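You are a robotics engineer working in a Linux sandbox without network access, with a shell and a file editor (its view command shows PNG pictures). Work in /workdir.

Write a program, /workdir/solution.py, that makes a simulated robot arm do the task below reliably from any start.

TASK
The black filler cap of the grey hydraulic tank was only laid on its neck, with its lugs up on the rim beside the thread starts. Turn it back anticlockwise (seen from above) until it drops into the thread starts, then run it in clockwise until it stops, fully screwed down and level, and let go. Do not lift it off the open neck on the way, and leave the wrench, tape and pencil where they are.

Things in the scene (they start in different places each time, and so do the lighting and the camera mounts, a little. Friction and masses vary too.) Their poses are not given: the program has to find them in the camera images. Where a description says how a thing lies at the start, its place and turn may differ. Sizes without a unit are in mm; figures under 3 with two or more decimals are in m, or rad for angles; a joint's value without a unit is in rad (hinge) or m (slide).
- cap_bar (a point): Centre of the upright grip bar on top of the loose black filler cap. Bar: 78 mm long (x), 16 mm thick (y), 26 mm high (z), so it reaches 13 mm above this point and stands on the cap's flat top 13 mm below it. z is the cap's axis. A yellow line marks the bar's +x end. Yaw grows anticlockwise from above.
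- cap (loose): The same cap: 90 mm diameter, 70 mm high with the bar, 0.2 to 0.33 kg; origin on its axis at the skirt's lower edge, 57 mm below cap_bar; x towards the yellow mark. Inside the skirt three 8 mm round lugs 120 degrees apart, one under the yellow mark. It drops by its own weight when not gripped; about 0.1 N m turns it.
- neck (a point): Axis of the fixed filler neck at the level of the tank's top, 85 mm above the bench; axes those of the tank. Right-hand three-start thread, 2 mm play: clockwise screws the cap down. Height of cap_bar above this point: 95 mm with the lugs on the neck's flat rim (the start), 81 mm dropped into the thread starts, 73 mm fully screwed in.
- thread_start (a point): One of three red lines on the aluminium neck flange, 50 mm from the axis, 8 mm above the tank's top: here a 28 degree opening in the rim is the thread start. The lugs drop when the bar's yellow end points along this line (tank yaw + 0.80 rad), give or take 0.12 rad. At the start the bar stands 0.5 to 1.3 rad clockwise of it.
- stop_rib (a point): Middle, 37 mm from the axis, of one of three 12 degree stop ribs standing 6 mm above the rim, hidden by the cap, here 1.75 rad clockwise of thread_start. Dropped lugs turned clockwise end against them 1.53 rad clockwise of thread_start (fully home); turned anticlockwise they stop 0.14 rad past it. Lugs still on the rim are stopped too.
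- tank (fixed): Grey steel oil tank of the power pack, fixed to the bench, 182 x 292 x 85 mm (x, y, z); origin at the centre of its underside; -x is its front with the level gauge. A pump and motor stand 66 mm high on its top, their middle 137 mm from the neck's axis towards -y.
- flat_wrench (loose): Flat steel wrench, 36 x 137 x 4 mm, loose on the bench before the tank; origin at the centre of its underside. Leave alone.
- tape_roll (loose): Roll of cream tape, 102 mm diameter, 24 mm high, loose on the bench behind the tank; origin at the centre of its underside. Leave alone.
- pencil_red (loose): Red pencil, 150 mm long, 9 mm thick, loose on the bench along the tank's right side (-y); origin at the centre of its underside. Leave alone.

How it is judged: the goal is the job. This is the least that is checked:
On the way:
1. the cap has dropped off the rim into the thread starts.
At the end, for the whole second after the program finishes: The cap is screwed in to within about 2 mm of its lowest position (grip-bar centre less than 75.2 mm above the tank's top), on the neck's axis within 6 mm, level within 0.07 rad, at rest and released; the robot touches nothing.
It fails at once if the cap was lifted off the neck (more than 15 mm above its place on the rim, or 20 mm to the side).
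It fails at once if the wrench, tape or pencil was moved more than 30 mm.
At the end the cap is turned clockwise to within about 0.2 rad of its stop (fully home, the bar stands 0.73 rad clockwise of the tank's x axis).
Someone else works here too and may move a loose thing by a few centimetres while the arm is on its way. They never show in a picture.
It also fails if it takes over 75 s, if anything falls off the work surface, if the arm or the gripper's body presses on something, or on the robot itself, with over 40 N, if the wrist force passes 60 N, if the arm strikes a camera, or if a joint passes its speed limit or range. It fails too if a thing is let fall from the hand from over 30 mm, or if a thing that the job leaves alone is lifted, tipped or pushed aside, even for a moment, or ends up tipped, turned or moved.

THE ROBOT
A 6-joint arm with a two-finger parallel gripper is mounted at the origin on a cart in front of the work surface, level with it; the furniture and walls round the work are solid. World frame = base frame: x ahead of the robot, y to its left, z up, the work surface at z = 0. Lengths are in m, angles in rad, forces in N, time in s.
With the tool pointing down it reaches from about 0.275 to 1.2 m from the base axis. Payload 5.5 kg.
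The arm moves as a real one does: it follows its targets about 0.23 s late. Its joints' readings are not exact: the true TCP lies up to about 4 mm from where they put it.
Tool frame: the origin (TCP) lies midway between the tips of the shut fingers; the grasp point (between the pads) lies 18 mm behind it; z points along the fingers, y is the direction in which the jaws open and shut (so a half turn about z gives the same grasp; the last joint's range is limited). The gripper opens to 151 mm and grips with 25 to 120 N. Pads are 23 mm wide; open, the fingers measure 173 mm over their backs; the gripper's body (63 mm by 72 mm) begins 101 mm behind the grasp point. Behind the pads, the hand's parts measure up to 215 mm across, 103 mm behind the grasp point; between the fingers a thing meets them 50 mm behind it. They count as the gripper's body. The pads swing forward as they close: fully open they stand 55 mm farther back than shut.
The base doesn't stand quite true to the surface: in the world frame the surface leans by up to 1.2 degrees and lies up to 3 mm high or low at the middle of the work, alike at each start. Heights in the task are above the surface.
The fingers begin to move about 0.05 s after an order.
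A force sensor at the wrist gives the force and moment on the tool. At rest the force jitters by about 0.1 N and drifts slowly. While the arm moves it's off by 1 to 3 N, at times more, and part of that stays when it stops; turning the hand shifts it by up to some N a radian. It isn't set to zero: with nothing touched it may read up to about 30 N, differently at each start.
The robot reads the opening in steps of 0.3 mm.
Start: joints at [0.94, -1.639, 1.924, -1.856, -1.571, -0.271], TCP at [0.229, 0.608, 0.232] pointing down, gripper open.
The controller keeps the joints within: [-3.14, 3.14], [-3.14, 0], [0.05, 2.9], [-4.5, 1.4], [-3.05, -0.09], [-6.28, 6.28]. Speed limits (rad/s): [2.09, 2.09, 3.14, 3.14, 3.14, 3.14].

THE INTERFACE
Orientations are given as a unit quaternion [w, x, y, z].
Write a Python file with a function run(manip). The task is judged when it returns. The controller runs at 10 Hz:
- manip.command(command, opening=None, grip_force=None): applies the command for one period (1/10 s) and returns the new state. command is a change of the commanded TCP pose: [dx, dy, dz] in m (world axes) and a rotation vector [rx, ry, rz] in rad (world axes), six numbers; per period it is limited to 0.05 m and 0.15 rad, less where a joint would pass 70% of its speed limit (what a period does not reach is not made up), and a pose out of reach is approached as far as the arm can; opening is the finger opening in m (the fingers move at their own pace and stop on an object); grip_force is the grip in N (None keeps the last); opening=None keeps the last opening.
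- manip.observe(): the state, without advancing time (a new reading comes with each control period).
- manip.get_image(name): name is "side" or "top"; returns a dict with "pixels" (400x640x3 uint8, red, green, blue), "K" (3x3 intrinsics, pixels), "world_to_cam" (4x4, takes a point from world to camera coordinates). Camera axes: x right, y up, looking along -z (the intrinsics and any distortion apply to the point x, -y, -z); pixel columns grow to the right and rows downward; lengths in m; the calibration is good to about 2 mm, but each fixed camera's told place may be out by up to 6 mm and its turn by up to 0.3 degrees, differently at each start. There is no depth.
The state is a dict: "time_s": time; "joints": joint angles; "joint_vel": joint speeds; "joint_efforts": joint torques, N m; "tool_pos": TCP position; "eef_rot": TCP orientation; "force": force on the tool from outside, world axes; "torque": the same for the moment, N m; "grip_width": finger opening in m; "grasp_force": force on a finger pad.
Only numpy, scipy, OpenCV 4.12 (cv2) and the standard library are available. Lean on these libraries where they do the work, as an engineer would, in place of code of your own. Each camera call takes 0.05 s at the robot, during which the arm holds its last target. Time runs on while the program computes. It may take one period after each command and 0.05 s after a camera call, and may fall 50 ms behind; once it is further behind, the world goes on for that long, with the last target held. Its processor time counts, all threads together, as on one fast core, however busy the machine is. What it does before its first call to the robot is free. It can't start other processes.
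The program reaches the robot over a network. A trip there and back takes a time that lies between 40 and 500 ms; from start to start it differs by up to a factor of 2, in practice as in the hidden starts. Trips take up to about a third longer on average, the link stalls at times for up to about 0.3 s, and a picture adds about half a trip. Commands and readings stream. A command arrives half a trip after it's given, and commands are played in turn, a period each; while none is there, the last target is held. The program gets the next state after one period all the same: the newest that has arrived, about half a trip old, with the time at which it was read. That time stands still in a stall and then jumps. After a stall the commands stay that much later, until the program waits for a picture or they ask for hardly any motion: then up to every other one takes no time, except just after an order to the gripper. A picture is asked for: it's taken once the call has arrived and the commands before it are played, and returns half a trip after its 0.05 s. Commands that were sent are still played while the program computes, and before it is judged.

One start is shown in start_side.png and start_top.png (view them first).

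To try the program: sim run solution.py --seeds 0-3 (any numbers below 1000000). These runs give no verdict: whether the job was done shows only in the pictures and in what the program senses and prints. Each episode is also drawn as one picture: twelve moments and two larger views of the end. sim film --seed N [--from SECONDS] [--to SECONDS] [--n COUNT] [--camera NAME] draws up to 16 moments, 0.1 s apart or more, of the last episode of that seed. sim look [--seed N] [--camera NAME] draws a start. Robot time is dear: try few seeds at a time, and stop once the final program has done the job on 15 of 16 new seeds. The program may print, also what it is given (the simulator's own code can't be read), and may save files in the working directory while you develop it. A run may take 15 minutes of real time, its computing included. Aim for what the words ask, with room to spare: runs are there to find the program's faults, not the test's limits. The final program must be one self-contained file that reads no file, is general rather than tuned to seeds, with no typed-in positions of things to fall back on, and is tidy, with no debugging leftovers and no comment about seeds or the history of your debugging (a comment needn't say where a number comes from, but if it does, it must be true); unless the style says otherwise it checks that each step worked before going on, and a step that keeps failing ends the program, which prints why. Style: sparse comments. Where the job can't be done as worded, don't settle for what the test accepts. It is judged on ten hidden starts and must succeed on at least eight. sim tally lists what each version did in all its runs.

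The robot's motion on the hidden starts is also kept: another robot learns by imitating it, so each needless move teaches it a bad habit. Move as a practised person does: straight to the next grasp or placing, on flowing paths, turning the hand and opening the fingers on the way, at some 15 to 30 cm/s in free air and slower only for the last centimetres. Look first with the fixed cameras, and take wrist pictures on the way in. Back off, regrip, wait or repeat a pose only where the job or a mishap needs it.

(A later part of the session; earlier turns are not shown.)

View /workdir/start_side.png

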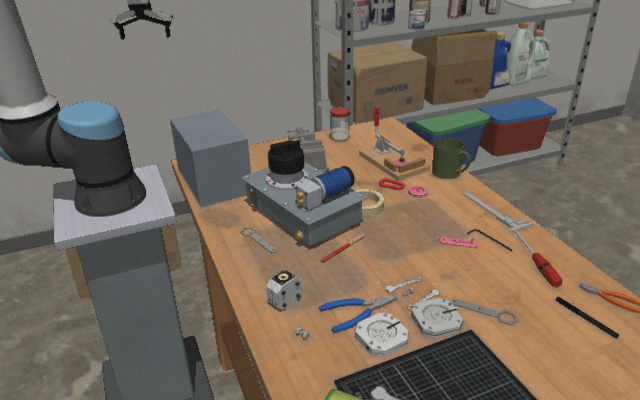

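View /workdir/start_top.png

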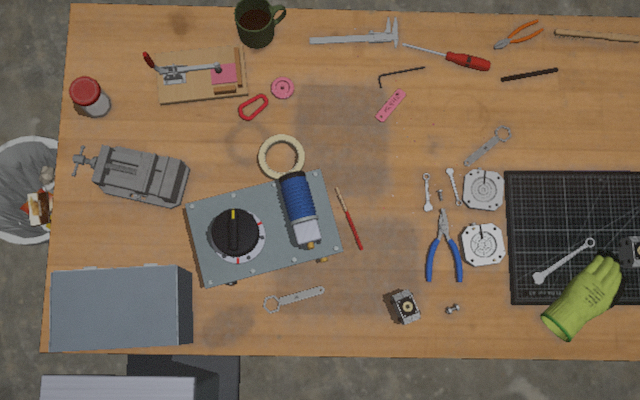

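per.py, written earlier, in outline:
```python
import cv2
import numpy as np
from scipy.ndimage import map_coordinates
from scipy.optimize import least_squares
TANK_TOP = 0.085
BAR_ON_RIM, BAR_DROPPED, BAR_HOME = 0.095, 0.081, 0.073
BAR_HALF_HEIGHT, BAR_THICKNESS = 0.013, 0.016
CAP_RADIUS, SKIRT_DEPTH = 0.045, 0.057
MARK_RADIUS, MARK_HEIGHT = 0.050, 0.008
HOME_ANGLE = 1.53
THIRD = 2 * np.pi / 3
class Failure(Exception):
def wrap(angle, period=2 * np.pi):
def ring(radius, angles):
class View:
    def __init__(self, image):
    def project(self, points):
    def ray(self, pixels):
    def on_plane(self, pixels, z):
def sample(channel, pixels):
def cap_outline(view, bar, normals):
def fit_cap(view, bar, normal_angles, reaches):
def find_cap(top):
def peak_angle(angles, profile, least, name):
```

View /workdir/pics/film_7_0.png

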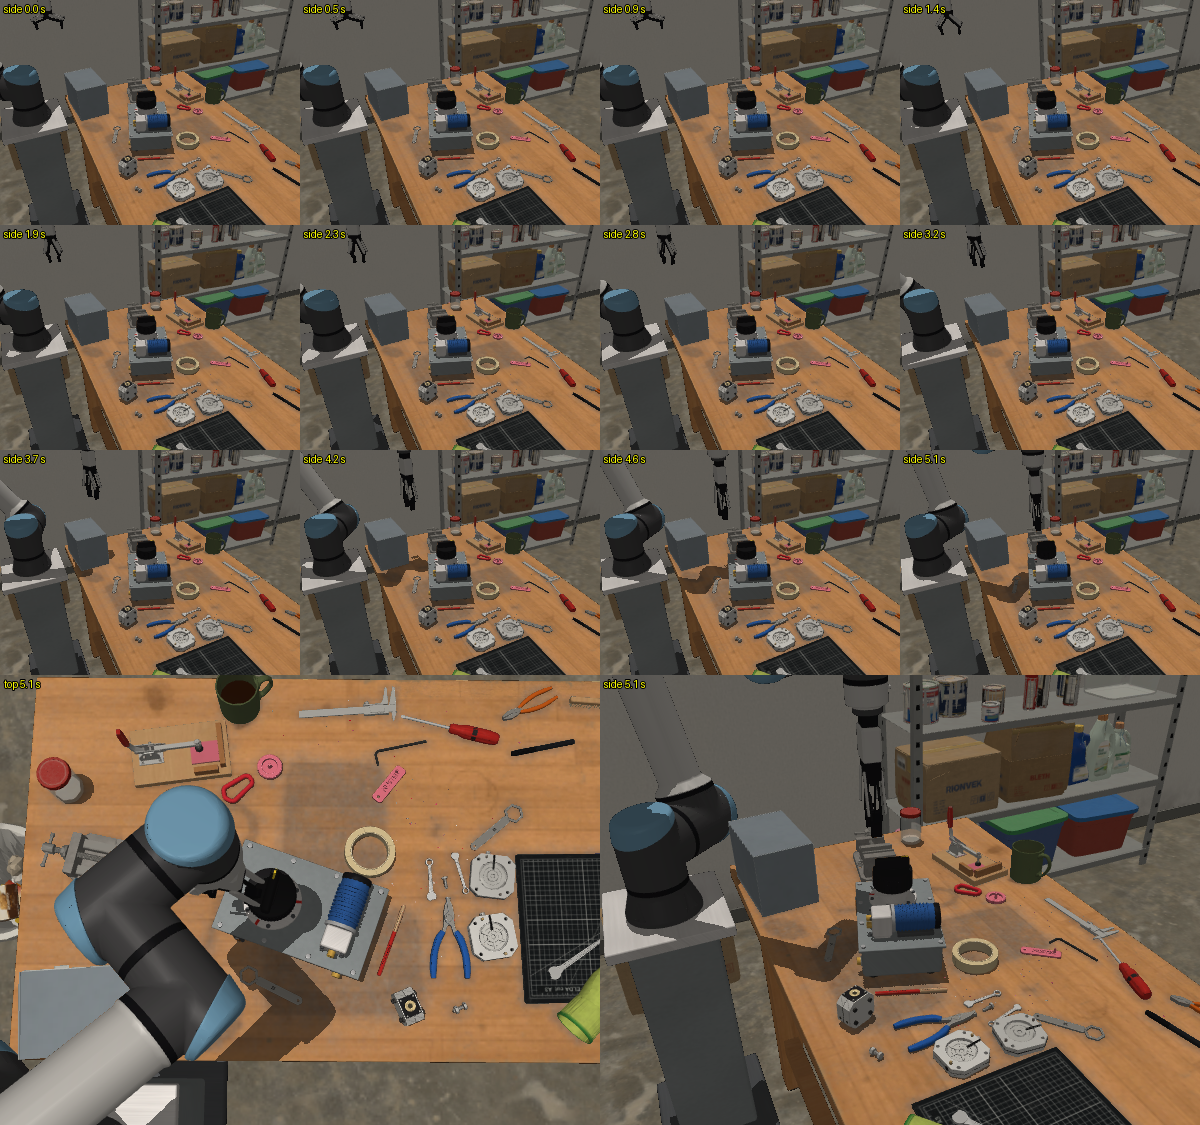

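```bash
cd /workdir; cat > v4.py <<'E'
import pickle,glob
from per import *
fs=sorted(glob.glob('data/p_*.pkl'));R=[]
for f in fs:
    d=pickle.load(open(f,'rb')); t=View(d['top']); s=View(d['side'])
    X,Y=np.meshgrid(np.arange(.42,.15,-.001),np.arange(.2,-.2,-.001),indexing='ij')
    P=np.stack([X,Y,0*X+.16],-1); uv=t.project(P).astype(np.float32)
    R.append(cv2.remap(t.rgb[...,::-1],uv[...,0],uv[...,1],cv2.INTER_LINEAR))
d=pickle.load(open(fs[2],'rb'))
a=cv2.resize(d['top']['pixels'][250:370,40:240,::-1],None,fx=4,fy=4,interpolation=cv2.INTER_CUBIC)
b=cv2.resize(d['side']['pixels'][95:215,160:260,::-1],None,fx=4,fy=4,interpolation=cv2.INTER_CUBIC)
cv2.imwrite('t.png',np.vstack([np.hstack(R[:3]),np.hstack(R[3:]),np.hstack([a,b])]).astype(np.uint8))
E
python3 v4.py; sim film --seed 0 --from 4.7 --to 5.1 --n 4 --camera side
```

View /workdir/t.png

```text
picture: /workdir/pics/part_0_0.png
```

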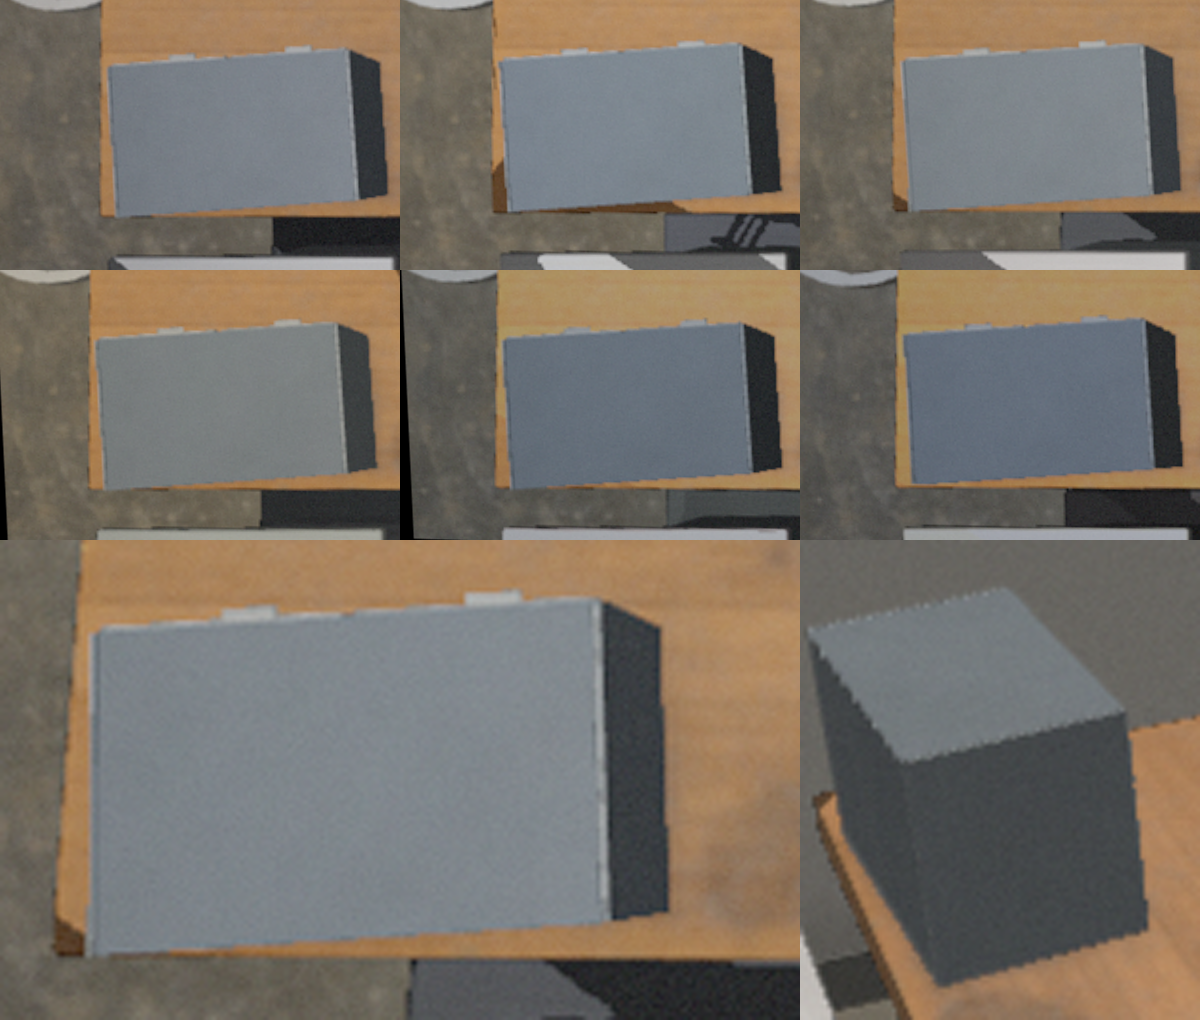

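View /workdir/pics/part_0_0.png

```bash
cd /workdir; cat > v5.py <<'E'
import pickle,glob
from per import *
fs=sorted(glob.glob('data/p_*.pkl'))
d=pickle.load(open(fs[2],'rb')); t=View(d['top']); s=View(d['side'])
for a,b in [((88,955),(808,632)),((608,920),(905,763)),((600,598),(1125,712)),((95,632),(1003,588))]:
    ua=np.array([40+a[0]/4-.5,250+(a[1]-540)/4-.5]);ub=np.array([160+(b[0]-800)/4-.5,95+(b[1]-540)/4-.5])
    r=least_squares(lambda p:np.r_[t.project(p)-ua,s.project(p)-ub],[.3,0,.1]); print(r.x,r.fun)
E
python3 v5.py
```

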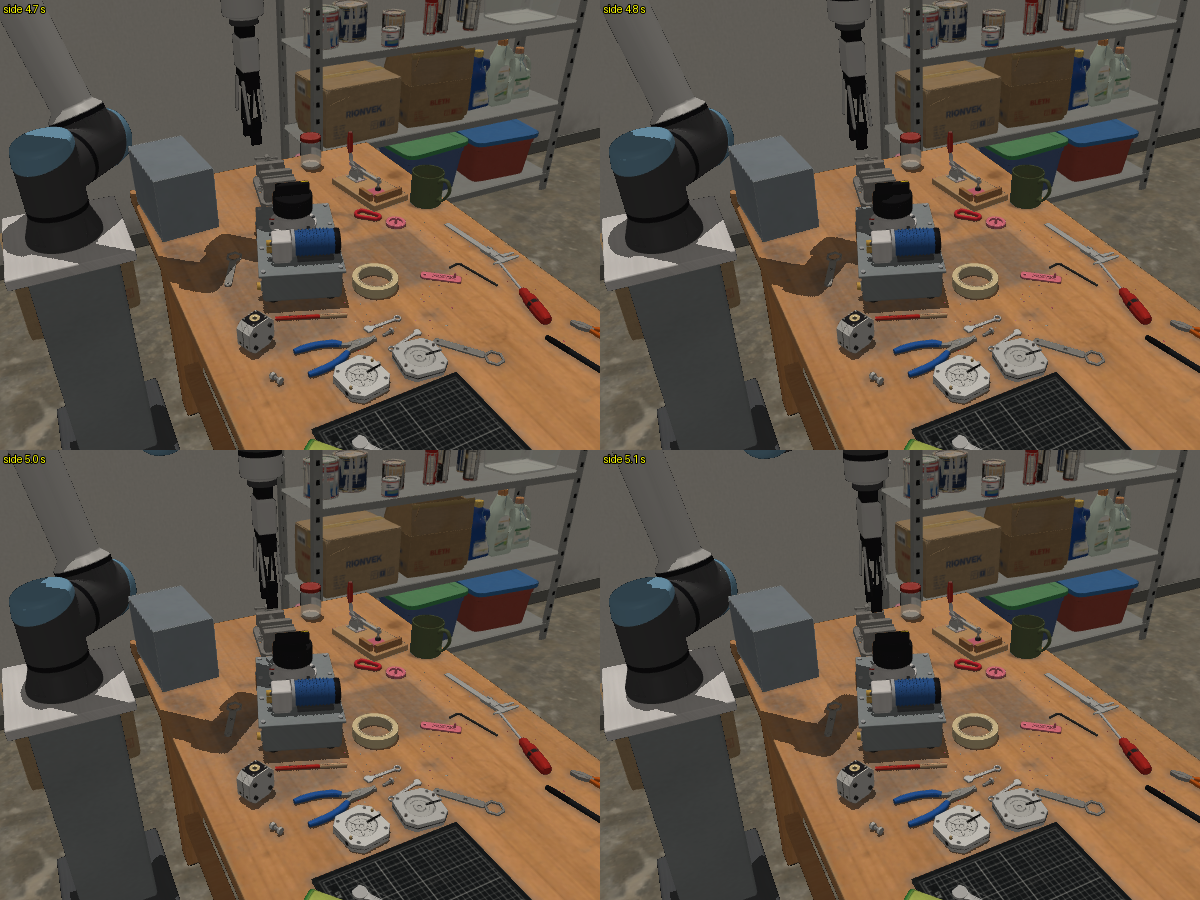

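```text
[0.20848119 0.0856624  0.17380784] [-0.18061674  1.05915517  1.65641647 -0.10264882]
[ 0.22471532 -0.15406859  0.17265262] [-0.23350385  1.20963692  1.67582361 -0.1418844 ]
[ 0.37296078 -0.14448148  0.1704094 ] [-0.37044039  1.47378152  2.09149201 -0.29927953]
[0.35566863 0.09162271 0.17592874] [-0.39320833  1.7534241   2.7959557  -0.32435151]
```

```bash
cd /workdir; cp per.py e1.py; cat >> e1.py <<'E'

import pickle,time
from scipy.spatial.transform import Rotation as Rot
def run(m):
    np.set_printoptions(precision=2,suppress=True,linewidth=200)
    D={'im':[],'log':[]}
    fn='data/e1_%d.pkl'%time.time_ns()
    def snap():
        D['im'].append((m.get_image('top'),m.get_image('side'),m.observe())); pickle.dump(D,open(fn,'wb'))
    s=m.observe(); snap()
    t,sd=View(D['im'][0][0]),View(D['im'][0][1])
    bar,yaw=find_cap(t); ts=find_thread_start(t,bar,yaw)
    b2,_=fit_cap(sd,bar,np.linspace(-0.2,np.pi+0.2,40),(8,4,3))
    bar[:2]=(bar[:2]+b2[:2])/2
    n=np.pi/2-0.76; need=0.174-bar[:2]@[np.cos(n),np.sin(n)]
    tilt=np.arcsin(max(need,0)/0.368/np.cos(0.8)); psi=n+0.765-(ts-yaw)
    print(bar*1e3,yaw,ts,tilt,psi)
    g=bar-[0,0,0.025]
    def pose(p):
        R=Rot.from_euler('ZYX',[p[3],p[4],np.pi]); return p[:3]+R.apply([0,0,0.032]),R
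    def meas(s):
        R=Rot.from_quat(np.roll(s['eef_rot'],-1)); e=R.as_euler('ZYX'); return np.array([*(s['tool_pos']-R.apply([0,0,.032])),e[0],e[1]])
    cur=meas(s); F0=np.zeros(3);T0=np.zeros(3)
    def step(p,op=None,pr=False):
        nonlocal cur
        (a,Ra),(b,Rb)=pose(cur),pose(p)
        s=m.command([*(b-a),*(Rb*Ra.inv()).as_rotvec()],op,25); cur=p.copy(); D['log'].append((cur,s)); q=meas(s)
        if pr: print('%.2f'%s['time_s'],(cur[:3]-g)*1e3,(q[:3]-g)*1e3,'%.3f %.3f'%(q[3]-cur[3],s['joints'][0]),s['force']-F0,s['torque']-T0,'%.1f %.1f'%(s['grip_width']*1e3,s['grasp_force']))
        return s
    def go(p,n,op=None,arch=0,pr=False):
        a=cur.copy()
        for i in range(1,n+1):
            u=i/n; u=u*u*(3-2*u); s=step(a+(p-a)*u+[0,0,arch*np.sin(np.pi*u),0,0],op,pr)
        return s
    go(np.array([*g[:2],g[2]+.055,psi,tilt]),45,0.124,0.06); go(cur,6); snap()
    go(np.array([*g,psi,tilt]),10,pr=True); s=go(cur,8,pr=True); snap()
    F0=s['force'];T0=s['torque']
    for w in np.arange(0.122,0.082,-0.002): step(cur,w,True)
    s=go(cur,8,pr=True); snap()
    for ax in (0,1,2):
      for sg in ((1,-1) if ax<2 else (-1,)):
        print('probe',ax,sg); a=cur.copy()
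        for i in range(30):
            p=cur.copy(); p[ax]+=sg*0.0002; s=step(p,pr=True)
            if -sg*(s['force']-F0)[ax]>5:break
        go(cur,5,pr=True); go(a,5); s=go(cur,5); pickle.dump(D,open(fn,'wb'))
    go(cur,8,0.124); go(cur+[0,0,.05,0,0],8)
E
sim run e1.py --seeds 0; ls pics
```

```text
seed 0: ran (30.19 s, 0.07 s of it while the program computed)
  peaks (forces smoothed over 0.04 s; joint_speed as a share of its limit): {'wrist_N': 24.82, 'joint_speed': 0.35}
  printed:
    [ 497.13 -342.05  180.  ] -0.26345572905841386 0.4480930179342838 0.31504958577775954 0.8642475798021988
    6.84 [ 0.    0.   53.46] [-0.  0. 55.] -0.000 -0.702 [  4.58   7.45 -13.63] [ 0.98 -0.96 -0.11] 124.0 0.0
    6.95 [ 0.    0.   49.28] [ 0.  0. 55.] -0.000 -0.702 [  4.6    7.43 -13.48] [ 0.99 -0.97 -0.1 ] 124.0 0.0
    7.03 [ 0.    0.   43.12] [-0.  0. 55.] -0.000 -0.702 [  4.76   7.14 -13.58] [ 0.97 -0.97 -0.1 ] 124.0 0.0
    7.13 [ 0.    0.   35.64] [ 0.02 -0.01 54.78] -0.000 -0.702 [  4.44   7.39 -13.36] [ 0.98 -0.96 -0.1 ] 124.0 0.0
    7.24 [ 0.   0.  27.5] [ 0.04 -0.04 53.77] -0.000 -0.702 [  4.86   7.56 -13.53] [ 0.97 -0.98 -0.11] 124.0 0.0
    7.35 [ 0.    0.   19.36] [ 0.08 -0.07 51.  ] -0.000 -0.702 [  5.12   7.29 -12.71] [ 0.96 -0.96 -0.1 ] 124.0 0.0
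    7.43 [ 0.    0.   11.88] [ 0.06 -0.05 47.72] -0.000 -0.702 [  4.48   7.63 -13.25] [ 0.97 -0.96 -0.1 ] 124.0 0.0
    7.51 [0.   0.   5.72] [ 0.09 -0.07 44.08] -0.000 -0.702 [  4.41   7.55 -13.37] [ 0.95 -0.96 -0.12] 124.0 0.0
    7.62 [0.   0.   1.54] [ 0.11 -0.09 36.77] -0.000 -0.702 [  4.31   7.35 -14.02] [ 0.97 -0.96 -0.1 ] 124.0 0.0
    7.73 [0. 0. 0.] [ 0.1  -0.08 28.83] -0.000 -0.702 [  4.35   7.92 -13.25] [ 0.96 -0.98 -0.1 ] 124.0 0.0
    7.84 [0. 0. 0.] [ 0.08 -0.07 20.67] -0.000 -0.702 [  4.97   7.41 -13.35] [ 0.98 -0.98 -0.11] 124.0 0.0
    7.95 [0. 0. 0.] [ 0.04 -0.03 13.15] 0.000 -0.702 [  4.4    7.47 -13.44] [ 0.98 -0.96 -0.1 ] 124.0 0.0
    8.05 [0. 0. 0.] [-0.01  0.01  7.52] 0.000 -0.702 [  4.54   7.68 -14.33] [ 0.99 -0.98 -0.11] 124.0 0.0
    8.12 [0. 0. 0.] [-0.04  0.03  4.48] 0.000 -0.702 [  4.27   7.32 -13.6 ] [ 0.98 -0.98 -0.11] 124.0 0.0
    8.24 [0. 0. 0.] [-0.05  0.04  1.8 ] 0.000 -0.702 [  4.6    7.25 -13.34] [ 0.98 -0.97 -0.11] 124.0 0.0
    8.35 [0. 0. 0.] [-0.03  0.02  0.74] 0.000 -0.702 [  4.32   6.87 -13.13] [ 0.98 -0.97 -0.1 ] 124.0 0.0
    8.44 [0. 0. 0.] [-0.02  0.01  0.35] 0.000 -0.702 [  4.29   7.21 -13.41] [ 0.96 -0.97 -0.11] 124.0 0.0
    8.55 [0. 0. 0.] [-0.01  0.01  0.14] 0.000 -0.702 [  4.46   7.16 -13.54] [ 0.96 -0.96 -0.1 ] 124.0 0.0
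    9.53 [0. 0. 0.] [-0.  0.  0.] -0.000 -0.702 [ 0.26 -0.09 -0.06] [ 0. -0.  0.] 124.0 0.0
    9.63 [0. 0. 0.] [-0.  0.  0.] -0.000 -0.702 [0.18 0.13 0.06] [ 0.01  0.   -0.02] 124.0 0.0
    9.73 [0. 0. 0.] [ 0.   -0.    0.01] -0.000 -0.702 [ 0.1   0.02 -0.06] [-0.01 -0.01  0.  ] 122.7 0.0
    9.81 [0. 0. 0.] [-0.  0. -0.] -0.000 -0.702 [ 0.05 -0.12  0.18] [0. 0. 0.] 121.9 0.0
    9.93 [0. 0. 0.] [-0.  0.  0.] -0.000 -0.702 [-0.02  0.05 -0.13] [-0.   -0.01  0.  ] 119.5 0.0
    10.03 [0. 0. 0.] [0. 0. 0.] -0.000 -0.702 [ 0.12  0.03 -0.14] [ 0.  0. -0.] 117.9 0.0
    10.10 [0. 0. 0.] [-0.  0. -0.] -0.000 -0.702 [ 0.05 -0.13  0.2 ] [ 0.   -0.   -0.01] 116.1 0.0
    10.22 [0. 0. 0.] [-0.  0. -0.] -0.000 -0.702 [0.06 0.14 0.29] [ 0.01 -0.01 -0.  ] 113.9 0.0
    10.31 [0. 0. 0.] [-0.  0.  0.] -0.000 -0.702 [ 0.11 -0.15 -0.05] [0.01 0.01 0.01] 112.1 0.0
    10.39 [0. 0. 0.] [-0.  0.  0.] 0.000 -0.702 [ 0.15  0.06 -0.17] [ 0.01 -0.01 -0.01] 110.0 0.0
    10.53 [0. 0. 0.] [-0.  0.  0.] -0.000 -0.702 [ 0.1  -0.05  0.07] [ 0.01 -0.   -0.01] 108.1 0.0
    10.59 [0. 0. 0.] [-0.  0.  0.] -0.000 -0.702 [0.29 0.08 0.24] [ 0.01 -0.   -0.01] 106.0 0.0
    10.72 [0. 0. 0.] [-0.  0. -0.] -0.000 -0.702 [0.16 0.03 0.24] [-0.   -0.   -0.01] 104.1 0.0
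    10.82 [0. 0. 0.] [-0.  0.  0.] -0.000 -0.702 [ 0.12 -0.13  0.11] [ 0.   -0.01 -0.01] 102.0 0.0
    10.93 [0. 0. 0.] [ 0.  0. -0.] 0.000 -0.702 [0.06 0.09 0.08] [ 0.02 -0.   -0.01] 99.9 0.0
    11.00 [0. 0. 0.] [-0.  0. -0.] 0.000 -0.702 [ 0.31  0.06 -0.01] [ 0.01  0.01 -0.01] 98.0 0.0
    11.12 [0. 0. 0.] [-0.  0.  0.] -0.000 -0.702 [ 0.19 -0.05  0.09] [ 0.01 -0.01 -0.01] 95.9 0.0
    11.23 [0. 0. 0.] [-0.  0.  0.] 0.000 -0.702 [0.26 0.17 0.08] [ 0.01 -0.01 -0.01] 94.1 0.0
    11.30 [0. 0. 0.] [-0.01  0.01  0.  ] 0.000 -0.702 [0.14 0.06 0.29] [ 0.03  0.02 -0.01] 92.0 0.0
    11.43 [0. 0. 0.] [ 0.15 -0.23  0.33] -0.000 -0.702 [ 0.07 -0.58  3.25] [-0.35  0.39  0.01] 90.4 20.3
    11.53 [0. 0. 0.] [ 0.19 -0.25  0.4 ] -0.000 -0.702 [-0.05  0.08  4.56] [-0.22  0.51 -0.04] 90.1 28.5
    11.61 [0. 0. 0.] [ 0.18 -0.25  0.39] -0.000 -0.702 [-0.15  0.09  4.44] [-0.24  0.5  -0.02] 90.1 28.5
    11.72 [0. 0. 0.] [ 0.18 -0.25  0.39] -0.000 -0.702 [-0.15  0.17  4.55] [-0.24  0.51 -0.03] 90.1 28.5
    11.82 [0. 0. 0.] [ 0.18 -0.26  0.4 ] -0.000 -0.702 [0.09 0.03 4.28] [-0.25  0.49 -0.04] 90.1 28.5
    11.93 [0. 0. 0.] [ 0.18 -0.26  0.39] -0.000 -0.702 [-0.29  0.09  4.56] [-0.24  0.5  -0.03] 90.1 28.5
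    12.02 [0. 0. 0.] [ 0.18 -0.25  0.4 ] -0.000 -0.702 [0.05 0.22 4.38] [-0.24  0.49 -0.02] 90.1 28.5
    12.09 [0. 0. 0.] [ 0.18 -0.26  0.4 ] -0.000 -0.702 [0.15 0.23 4.64] [-0.23  0.5  -0.01] 90.1 28.5
    12.22 [0. 0. 0.] [ 0.18 -0.25  0.39] -0.000 -0.702 [-0.24  0.43  4.52] [-0.23  0.5  -0.04] 90.1 28.5
    probe 0 1
    13.13 [0.2 0.  0. ] [ 0.18 -0.25  0.39] -0.000 -0.702 [-0.13  0.24  4.68] [-0.24  0.51 -0.03] 90.1 28.5
    13.21 [0.4 0.  0. ] [ 0.18 -0.25  0.4 ] -0.000 -0.702 [0.02 0.16 4.52] [-0.23  0.51 -0.03] 90.1 28.5
    13.35 [0.6 0.  0. ] [ 0.18 -0.25  0.39] -0.000 -0.702 [-0.02  0.17  4.62] [-0.25  0.5  -0.03] 90.1 28.5
    13.43 [0.8 0.  0. ] [ 0.19 -0.25  0.39] -0.000 -0.702 [-0.25  0.25  4.62] [-0.23  0.53 -0.03] 90.1 28.5
    13.55 [1. 0. 0.] [ 0.24 -0.22  0.39] -0.000 -0.702 [-0.67  0.43  4.86] [-0.17  0.76 -0.11] 90.1 28.5
    13.65 [1.2 0.  0. ] [ 0.34 -0.22  0.38] -0.000 -0.702 [-0.96  0.6   4.98] [-0.16  0.88 -0.12] 90.1 28.5
    13.77 [1.4 0.  0. ] [ 0.52 -0.25  0.38] -0.000 -0.702 [-1.01  0.21  5.13] [-0.24  0.88 -0.09] 90.1 28.5
    13.82 [1.6 0.  0. ] [ 0.63 -0.25  0.38] -0.000 -0.702 [-0.97  0.1   4.94] [-0.27  0.87 -0.1 ] 90.1 28.5
    13.95 [1.8 0.  0. ] [ 0.74 -0.26  0.36] -0.000 -0.702 [-3.38  0.43  6.05] [-0.24  1.8  -0.27] 90.1 28.5
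    14.07 [2. 0. 0.] [ 0.81 -0.25  0.33] -0.000 -0.701 [-5.24  0.68  7.14] [-0.25  2.65 -0.46] 90.1 28.6
    14.13 [2. 0. 0.] [ 0.85 -0.25  0.32] -0.000 -0.701 [-6.37  0.81  7.83] [-0.24  3.16 -0.56] 90.1 28.6
    14.26 [2. 0. 0.] [ 0.93 -0.25  0.29] 0.000 -0.701 [-8.83  0.91  9.03] [-0.23  4.09 -0.76] 90.1 28.7
    14.36 [2. 0. 0.] [ 0.99 -0.25  0.28] 0.000 -0.701 [-10.75   1.2   10.06] [-0.23  4.85 -0.93] 90.1 28.7
    14.44 [2. 0. 0.] [ 1.03 -0.25  0.26] 0.000 -0.701 [-12.1    1.47  10.9 ] [-0.21  5.45 -1.07] 90.1 28.7
    14.55 [2. 0. 0.] [ 1.06 -0.25  0.25] 0.000 -0.701 [-13.37   1.63  11.7 ] [-0.2   5.92 -1.18] 90.1 28.8
    probe 0 -1
    15.66 [-0.2  0.   0. ] [ 0.36 -0.27  0.42] -0.000 -0.702 [ 1.3  -0.21  3.54] [-0.29 -0.01  0.08] 90.1 28.7
    15.76 [-0.4  0.   0. ] [ 0.32 -0.27  0.42] -0.000 -0.702 [ 1.44 -0.09  3.96] [-0.27 -0.01  0.09] 90.1 28.7
    15.86 [-0.6  0.   0. ] [ 0.3  -0.27  0.42] -0.000 -0.702 [ 1.23 -0.15  3.74] [-0.28 -0.02  0.08] 90.1 28.7
    15.97 [-0.8  0.   0. ] [ 0.28 -0.27  0.42] -0.000 -0.702 [ 1.29 -0.04  3.75] [-0.28 -0.01  0.08] 90.1 28.7
    16.07 [-1.  0.  0.] [ 0.19 -0.26  0.42] -0.000 -0.702 [ 1.39 -0.25  3.69] [-0.26 -0.01  0.07] 90.1 28.7
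    16.15 [-1.2  0.   0. ] [ 0.07 -0.26  0.42] -0.000 -0.703 [ 1.16 -0.08  3.75] [-0.25  0.02  0.07] 90.1 28.7
    16.27 [-1.4  0.   0. ] [-0.13 -0.26  0.42] -0.000 -0.703 [ 1.21 -0.28  3.98] [-0.26  0.01  0.07] 90.1 28.7
    16.32 [-1.6  0.   0. ] [-0.22 -0.26  0.41] -0.000 -0.703 [1.06 0.07 3.83] [-0.26  0.02  0.07] 90.1 28.7
    16.40 [-1.8  0.   0. ] [-0.38 -0.26  0.41] -0.000 -0.703 [ 0.88 -0.17  3.85] [-0.26  0.01  0.07] 90.1 28.7
    16.56 [-2.  0.  0.] [-0.69 -0.26  0.41] -0.000 -0.703 [ 1.06 -0.1   3.77] [-0.26  0.    0.08] 90.1 28.7
    16.66 [-2.2  0.   0. ] [-0.89 -0.26  0.41] -0.000 -0.704 [1.17 0.02 3.89] [-0.26  0.01  0.07] 90.1 28.7
    16.73 [-2.4  0.   0. ] [-1.04 -0.26  0.41] -0.000 -0.704 [1.18 0.27 3.96] [-0.26  0.    0.07] 90.1 28.7
    16.86 [-2.6  0.   0. ] [-1.29 -0.26  0.41] -0.000 -0.704 [ 1.28 -0.06  3.84] [-0.26 -0.01  0.07] 90.1 28.7
    16.95 [-2.8  0.   0. ] [-1.47 -0.26  0.41] -0.000 -0.704 [ 1.28 -0.12  3.79] [-0.25  0.01  0.06] 90.1 28.7
    17.05 [-3.  0.  0.] [-1.67 -0.26  0.41] -0.000 -0.704 [ 1.3  -0.18  3.86] [-0.25  0.01  0.08] 90.1 28.7
    17.17 [-3.2  0.   0. ] [-1.91 -0.26  0.41] -0.000 -0.705 [ 1.18 -0.04  3.97] [-0.25  0.01  0.07] 90.1 28.7
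    17.25 [-3.4  0.   0. ] [-2.07 -0.26  0.41] -0.000 -0.705 [1.12 0.13 3.76] [-0.24 -0.09  0.1 ] 90.1 28.7
    17.33 [-3.6  0.   0. ] [-2.18 -0.25  0.42] -0.000 -0.705 [2.39 0.28 3.3 ] [-0.15 -0.47  0.16] 90.1 28.7
    17.45 [-3.8  0.   0. ] [-2.29 -0.22  0.43] -0.000 -0.705 [4.02 0.46 2.81] [-0.04 -1.16  0.28] 90.1 28.7
    17.56 [-4.  0.  0.] [-2.38 -0.2   0.45] -0.000 -0.705 [5.61 0.41 1.84] [ 0.03 -1.8   0.41] 90.1 28.8
    17.65 [-4.  0.  0.] [-2.45 -0.19  0.47] -0.000 -0.706 [7.1  0.58 1.2 ] [ 0.14 -2.37  0.54] 90.1 28.9
    17.76 [-4.  0.  0.] [-2.53 -0.17  0.49] -0.000 -0.706 [8.68 0.77 0.76] [ 0.22 -3.05  0.66] 90.1 29.0
    17.85 [-4.  0.  0.] [-2.59 -0.16  0.51] -0.000 -0.706 [10.19  1.05 -0.16] [ 0.29 -3.59  0.79] 90.1 29.0
    17.95 [-4.  0.  0.] [-2.66 -0.15  0.53] -0.000 -0.706 [11.68  1.1  -0.53] [ 0.34 -4.22  0.9 ] 90.1 29.1
    18.07 [-4.  0.  0.] [-2.71 -0.14  0.54] -0.000 -0.706 [12.62  1.25 -0.7 ] [ 0.4  -4.58  0.98] 90.1 29.2
    probe 1 1
    19.17 [0.  0.2 0. ] [-0.05 -0.27  0.39] -0.000 -0.703 [-0.7   0.07  4.88] [-0.3   0.89 -0.08] 90.1 29.4
    19.26 [0.  0.4 0. ] [ 0.04 -0.27  0.39] -0.000 -0.702 [-1.03  0.06  4.8 ] [-0.31  0.9  -0.08] 90.1 29.4
    19.35 [0.  0.6 0. ] [ 0.08 -0.27  0.39] -0.000 -0.702 [-0.97 -0.01  4.81] [-0.31  0.92 -0.08] 90.1 29.4
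    19.47 [0.  0.8 0. ] [ 0.1  -0.26  0.4 ] -0.000 -0.702 [-1.12 -0.24  4.77] [-0.36  0.87 -0.06] 90.1 29.4
    19.56 [0. 1. 0.] [ 0.12 -0.22  0.41] -0.000 -0.702 [-0.29 -0.82  4.29] [-0.54  0.65  0.03] 90.1 29.4
    19.67 [0.  1.2 0. ] [ 0.17 -0.09  0.42] -0.000 -0.702 [-0.13 -0.7   3.73] [-0.57  0.44  0.06] 90.1 29.4
    19.72 [0.  1.4 0. ] [ 0.18 -0.01  0.42] -0.000 -0.702 [ 0.02 -0.92  4.06] [-0.58  0.39  0.08] 90.1 29.4
    19.83 [0.  1.6 0. ] [0.2  0.21 0.42] -0.000 -0.702 [ 0.22 -0.91  3.75] [-0.59  0.35  0.09] 90.1 29.4
    19.96 [0.  1.8 0. ] [0.2  0.45 0.42] -0.000 -0.701 [ 0.29 -0.91  3.98] [-0.58  0.34  0.09] 90.1 29.4
    20.05 [0. 2. 0.] [0.2  0.63 0.42] -0.000 -0.701 [ 0.13 -1.    3.54] [-0.57  0.35  0.07] 90.1 29.3
    20.14 [0.  2.2 0. ] [0.2  0.81 0.42] -0.000 -0.701 [ 0.19 -1.14  3.88] [-0.59  0.34  0.08] 90.1 29.3
    20.26 [0.  2.4 0. ] [0.2  1.05 0.42] -0.000 -0.701 [ 0.39 -0.76  3.83] [-0.58  0.34  0.09] 90.1 29.3
    20.34 [0.  2.6 0. ] [0.2  1.22 0.41] -0.000 -0.700 [ 0.41 -1.05  3.82] [-0.58  0.34  0.09] 90.1 29.3
    20.47 [0.  2.8 0. ] [0.2  1.47 0.41] -0.000 -0.700 [ 0.2  -1.1   3.68] [-0.58  0.34  0.08] 90.1 29.3
    20.54 [0. 3. 0.] [0.18 1.59 0.41] -0.000 -0.700 [-0.04 -1.68  3.55] [-0.8   0.43  0.11] 90.1 29.3
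    20.62 [0.  3.2 0. ] [0.15 1.7  0.42] -0.000 -0.700 [-0.37 -2.9   2.57] [-1.24  0.5   0.18] 90.1 29.3
    20.77 [0.  3.4 0. ] [0.08 1.85 0.44] -0.000 -0.699 [-1.16 -5.12  1.8 ] [-1.93  0.66  0.29] 90.1 29.8
    20.87 [0.  3.4 0. ] [0.03 1.95 0.46] -0.001 -0.699 [-1.59 -6.39  1.26] [-2.38  0.8   0.36] 90.1 30.1
    20.96 [0.  3.4 0. ] [0.   2.05 0.48] -0.001 -0.699 [-1.88 -7.66  1.11] [-2.76  0.93  0.42] 90.1 30.3
    21.03 [0.  3.4 0. ] [-0.03  2.13  0.5 ] -0.001 -0.699 [-2.3  -8.51  0.89] [-3.09  1.04  0.46] 90.1 30.5
    21.11 [0.  3.4 0. ] [-0.05  2.21  0.53] -0.001 -0.699 [-2.55 -9.53  0.87] [-3.41  1.14  0.51] 90.1 30.6
    21.23 [0.  3.4 0. ] [-0.07  2.3   0.56] -0.001 -0.699 [ -2.61 -10.7    0.2 ] [-3.82  1.16  0.59] 90.1 31.0
    probe 1 -1
    22.37 [ 0.  -0.2  0. ] [ 0.22 -0.07  0.41] -0.000 -0.702 [0.22 1.7  5.43] [ 0.11  0.52 -0.1 ] 90.1 31.5
    22.47 [ 0.  -0.4  0. ] [ 0.22 -0.15  0.41] -0.000 -0.702 [0.09 1.41 5.07] [ 0.09  0.51 -0.11] 90.1 31.5
    22.57 [ 0.  -0.6  0. ] [ 0.22 -0.18  0.41] -0.000 -0.702 [0.3  1.28 5.41] [ 0.09  0.51 -0.11] 90.1 31.5
    22.66 [ 0.  -0.8  0. ] [ 0.22 -0.2   0.41] -0.000 -0.702 [0.17 1.43 5.33] [ 0.12  0.51 -0.12] 90.1 31.5
    22.76 [ 0. -1.  0.] [ 0.22 -0.27  0.41] -0.000 -0.702 [-0.05  1.38  5.42] [ 0.07  0.51 -0.1 ] 90.1 31.5
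    22.83 [ 0.  -1.2  0. ] [ 0.22 -0.37  0.41] -0.000 -0.702 [0.42 1.61 5.43] [ 0.1   0.49 -0.11] 90.1 31.5
    22.94 [ 0.  -1.4  0. ] [ 0.22 -0.54  0.41] -0.000 -0.703 [0.2  1.53 5.38] [ 0.07  0.5  -0.11] 90.1 31.5
    23.02 [ 0.  -1.6  0. ] [ 0.22 -0.68  0.41] -0.000 -0.703 [0.13 1.4  5.45] [ 0.08  0.49 -0.11] 90.1 31.5
    23.17 [ 0.  -1.8  0. ] [ 0.21 -0.9   0.39] -0.000 -0.703 [-0.12  3.24  6.56] [ 0.68  0.75 -0.3 ] 90.1 31.6
    23.23 [ 0. -2.  0.] [ 0.2  -0.96  0.37] -0.000 -0.703 [-0.35  4.42  7.66] [ 1.07  0.92 -0.44] 90.1 31.6
    23.36 [ 0.  -2.2  0. ] [ 0.18 -1.06  0.34] 0.000 -0.704 [-0.65  7.1   9.4 ] [ 1.86  1.25 -0.7 ] 90.1 31.8
    23.45 [ 0.  -2.2  0. ] [ 0.17 -1.13  0.32] 0.000 -0.704 [-1.23  8.96 10.73] [ 2.43  1.52 -0.89] 90.1 31.9
    23.57 [ 0.  -2.2  0. ] [ 0.16 -1.23  0.3 ] 0.000 -0.704 [-1.4  11.52 12.49] [ 3.2   1.86 -1.16] 90.1 32.0
    23.63 [ 0.  -2.2  0. ] [ 0.15 -1.28  0.28] 0.000 -0.704 [-1.79 12.84 13.5 ] [ 3.66  2.05 -1.29] 90.1 32.0
    23.73 [ 0.  -2.2  0. ] [ 0.14 -1.35  0.26] 0.001 -0.704 [-2.32 15.14 15.25] [ 4.33  2.33 -1.53] 90.1 32.2
    23.86 [ 0.  -2.2  0. ] [ 0.13 -1.41  0.24] 0.001 -0.704 [-2.65 16.82 16.31] [ 4.83  2.59 -1.7 ] 90.1 32.2
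    probe 2 -1
    24.93 [ 0.   0.  -0.2] [ 0.18 -0.68  0.43] -0.000 -0.703 [-0.18 -0.64  4.02] [-0.57  0.47  0.06] 90.1 31.5
    25.02 [ 0.   0.  -0.4] [ 0.2  -0.52  0.44] -0.000 -0.703 [ 0.22 -0.89  3.86] [-0.59  0.4   0.09] 90.1 31.5
    25.16 [ 0.   0.  -0.6] [ 0.21 -0.4   0.44] -0.000 -0.702 [ 0.14 -1.15  4.07] [-0.6   0.37  0.09] 90.1 31.5
    25.25 [ 0.   0.  -0.8] [ 0.21 -0.38  0.43] -0.000 -0.702 [ 0.17 -1.03  4.27] [-0.61  0.44  0.08] 90.1 31.5
    25.34 [ 0.  0. -1.] [ 0.22 -0.39  0.39] -0.000 -0.702 [-0.41 -0.29  5.71] [-0.54  0.71  0.01] 90.1 31.5
    25.45 [ 0.  0. -1.] [ 0.23 -0.41  0.33] -0.000 -0.702 [-0.94  0.6   8.03] [-0.34  1.18 -0.14] 90.1 31.7
    25.50 [ 0.  0. -1.] [ 0.25 -0.42  0.3 ] -0.000 -0.702 [-1.31  1.34  9.22] [-0.23  1.42 -0.21] 90.1 31.7
    25.66 [ 0.  0. -1.] [ 0.35 -0.52  0.22] -0.000 -0.702 [-1.43  2.01 12.18] [-0.22  1.74 -0.27] 90.1 31.9
    25.76 [ 0.  0. -1.] [ 0.4  -0.58  0.18] -0.000 -0.702 [-1.85  2.73 14.34] [-0.06  2.09 -0.39] 90.1 32.0
    25.78 [ 0.  0. -1.] [ 0.4  -0.58  0.17] -0.000 -0.702 [-1.86  3.01 14.72] [-0.03  2.17 -0.42] 90.1 32.0
seed 0 drawn, picture: /workdir/pics/film_8_0.png
1 run
film_7_0.png
film_8_0.png
look_1.png
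part_0_0.png
```

```bash
cd /workdir; cat > v6.py <<'E'
import pickle,glob
from per import *
d=pickle.load(open(sorted(glob.glob('data/e1_*.pkl'))[-1],'rb'));R=[]
for t,s,st in d['im'][1:]:
    row=[]
    for w in (View(t),View(s)):
        u=w.project(np.array([.497,-.342,.19])).astype(int)-53; row.append(cv2.resize(w.rgb[u[1]:u[1]+106,u[0]:u[0]+106,::-1],None,fx=6,fy=6,interpolation=cv2.INTER_CUBIC))
    R.append(np.vstack(row))
cv2.imwrite('t.png',(255*(np.hstack(R).clip(0,255)/255)**.7).astype(np.uint8))
E
python3 v6.py
```

View /workdir/t.png

View /workdir/pics/film_8_0.png

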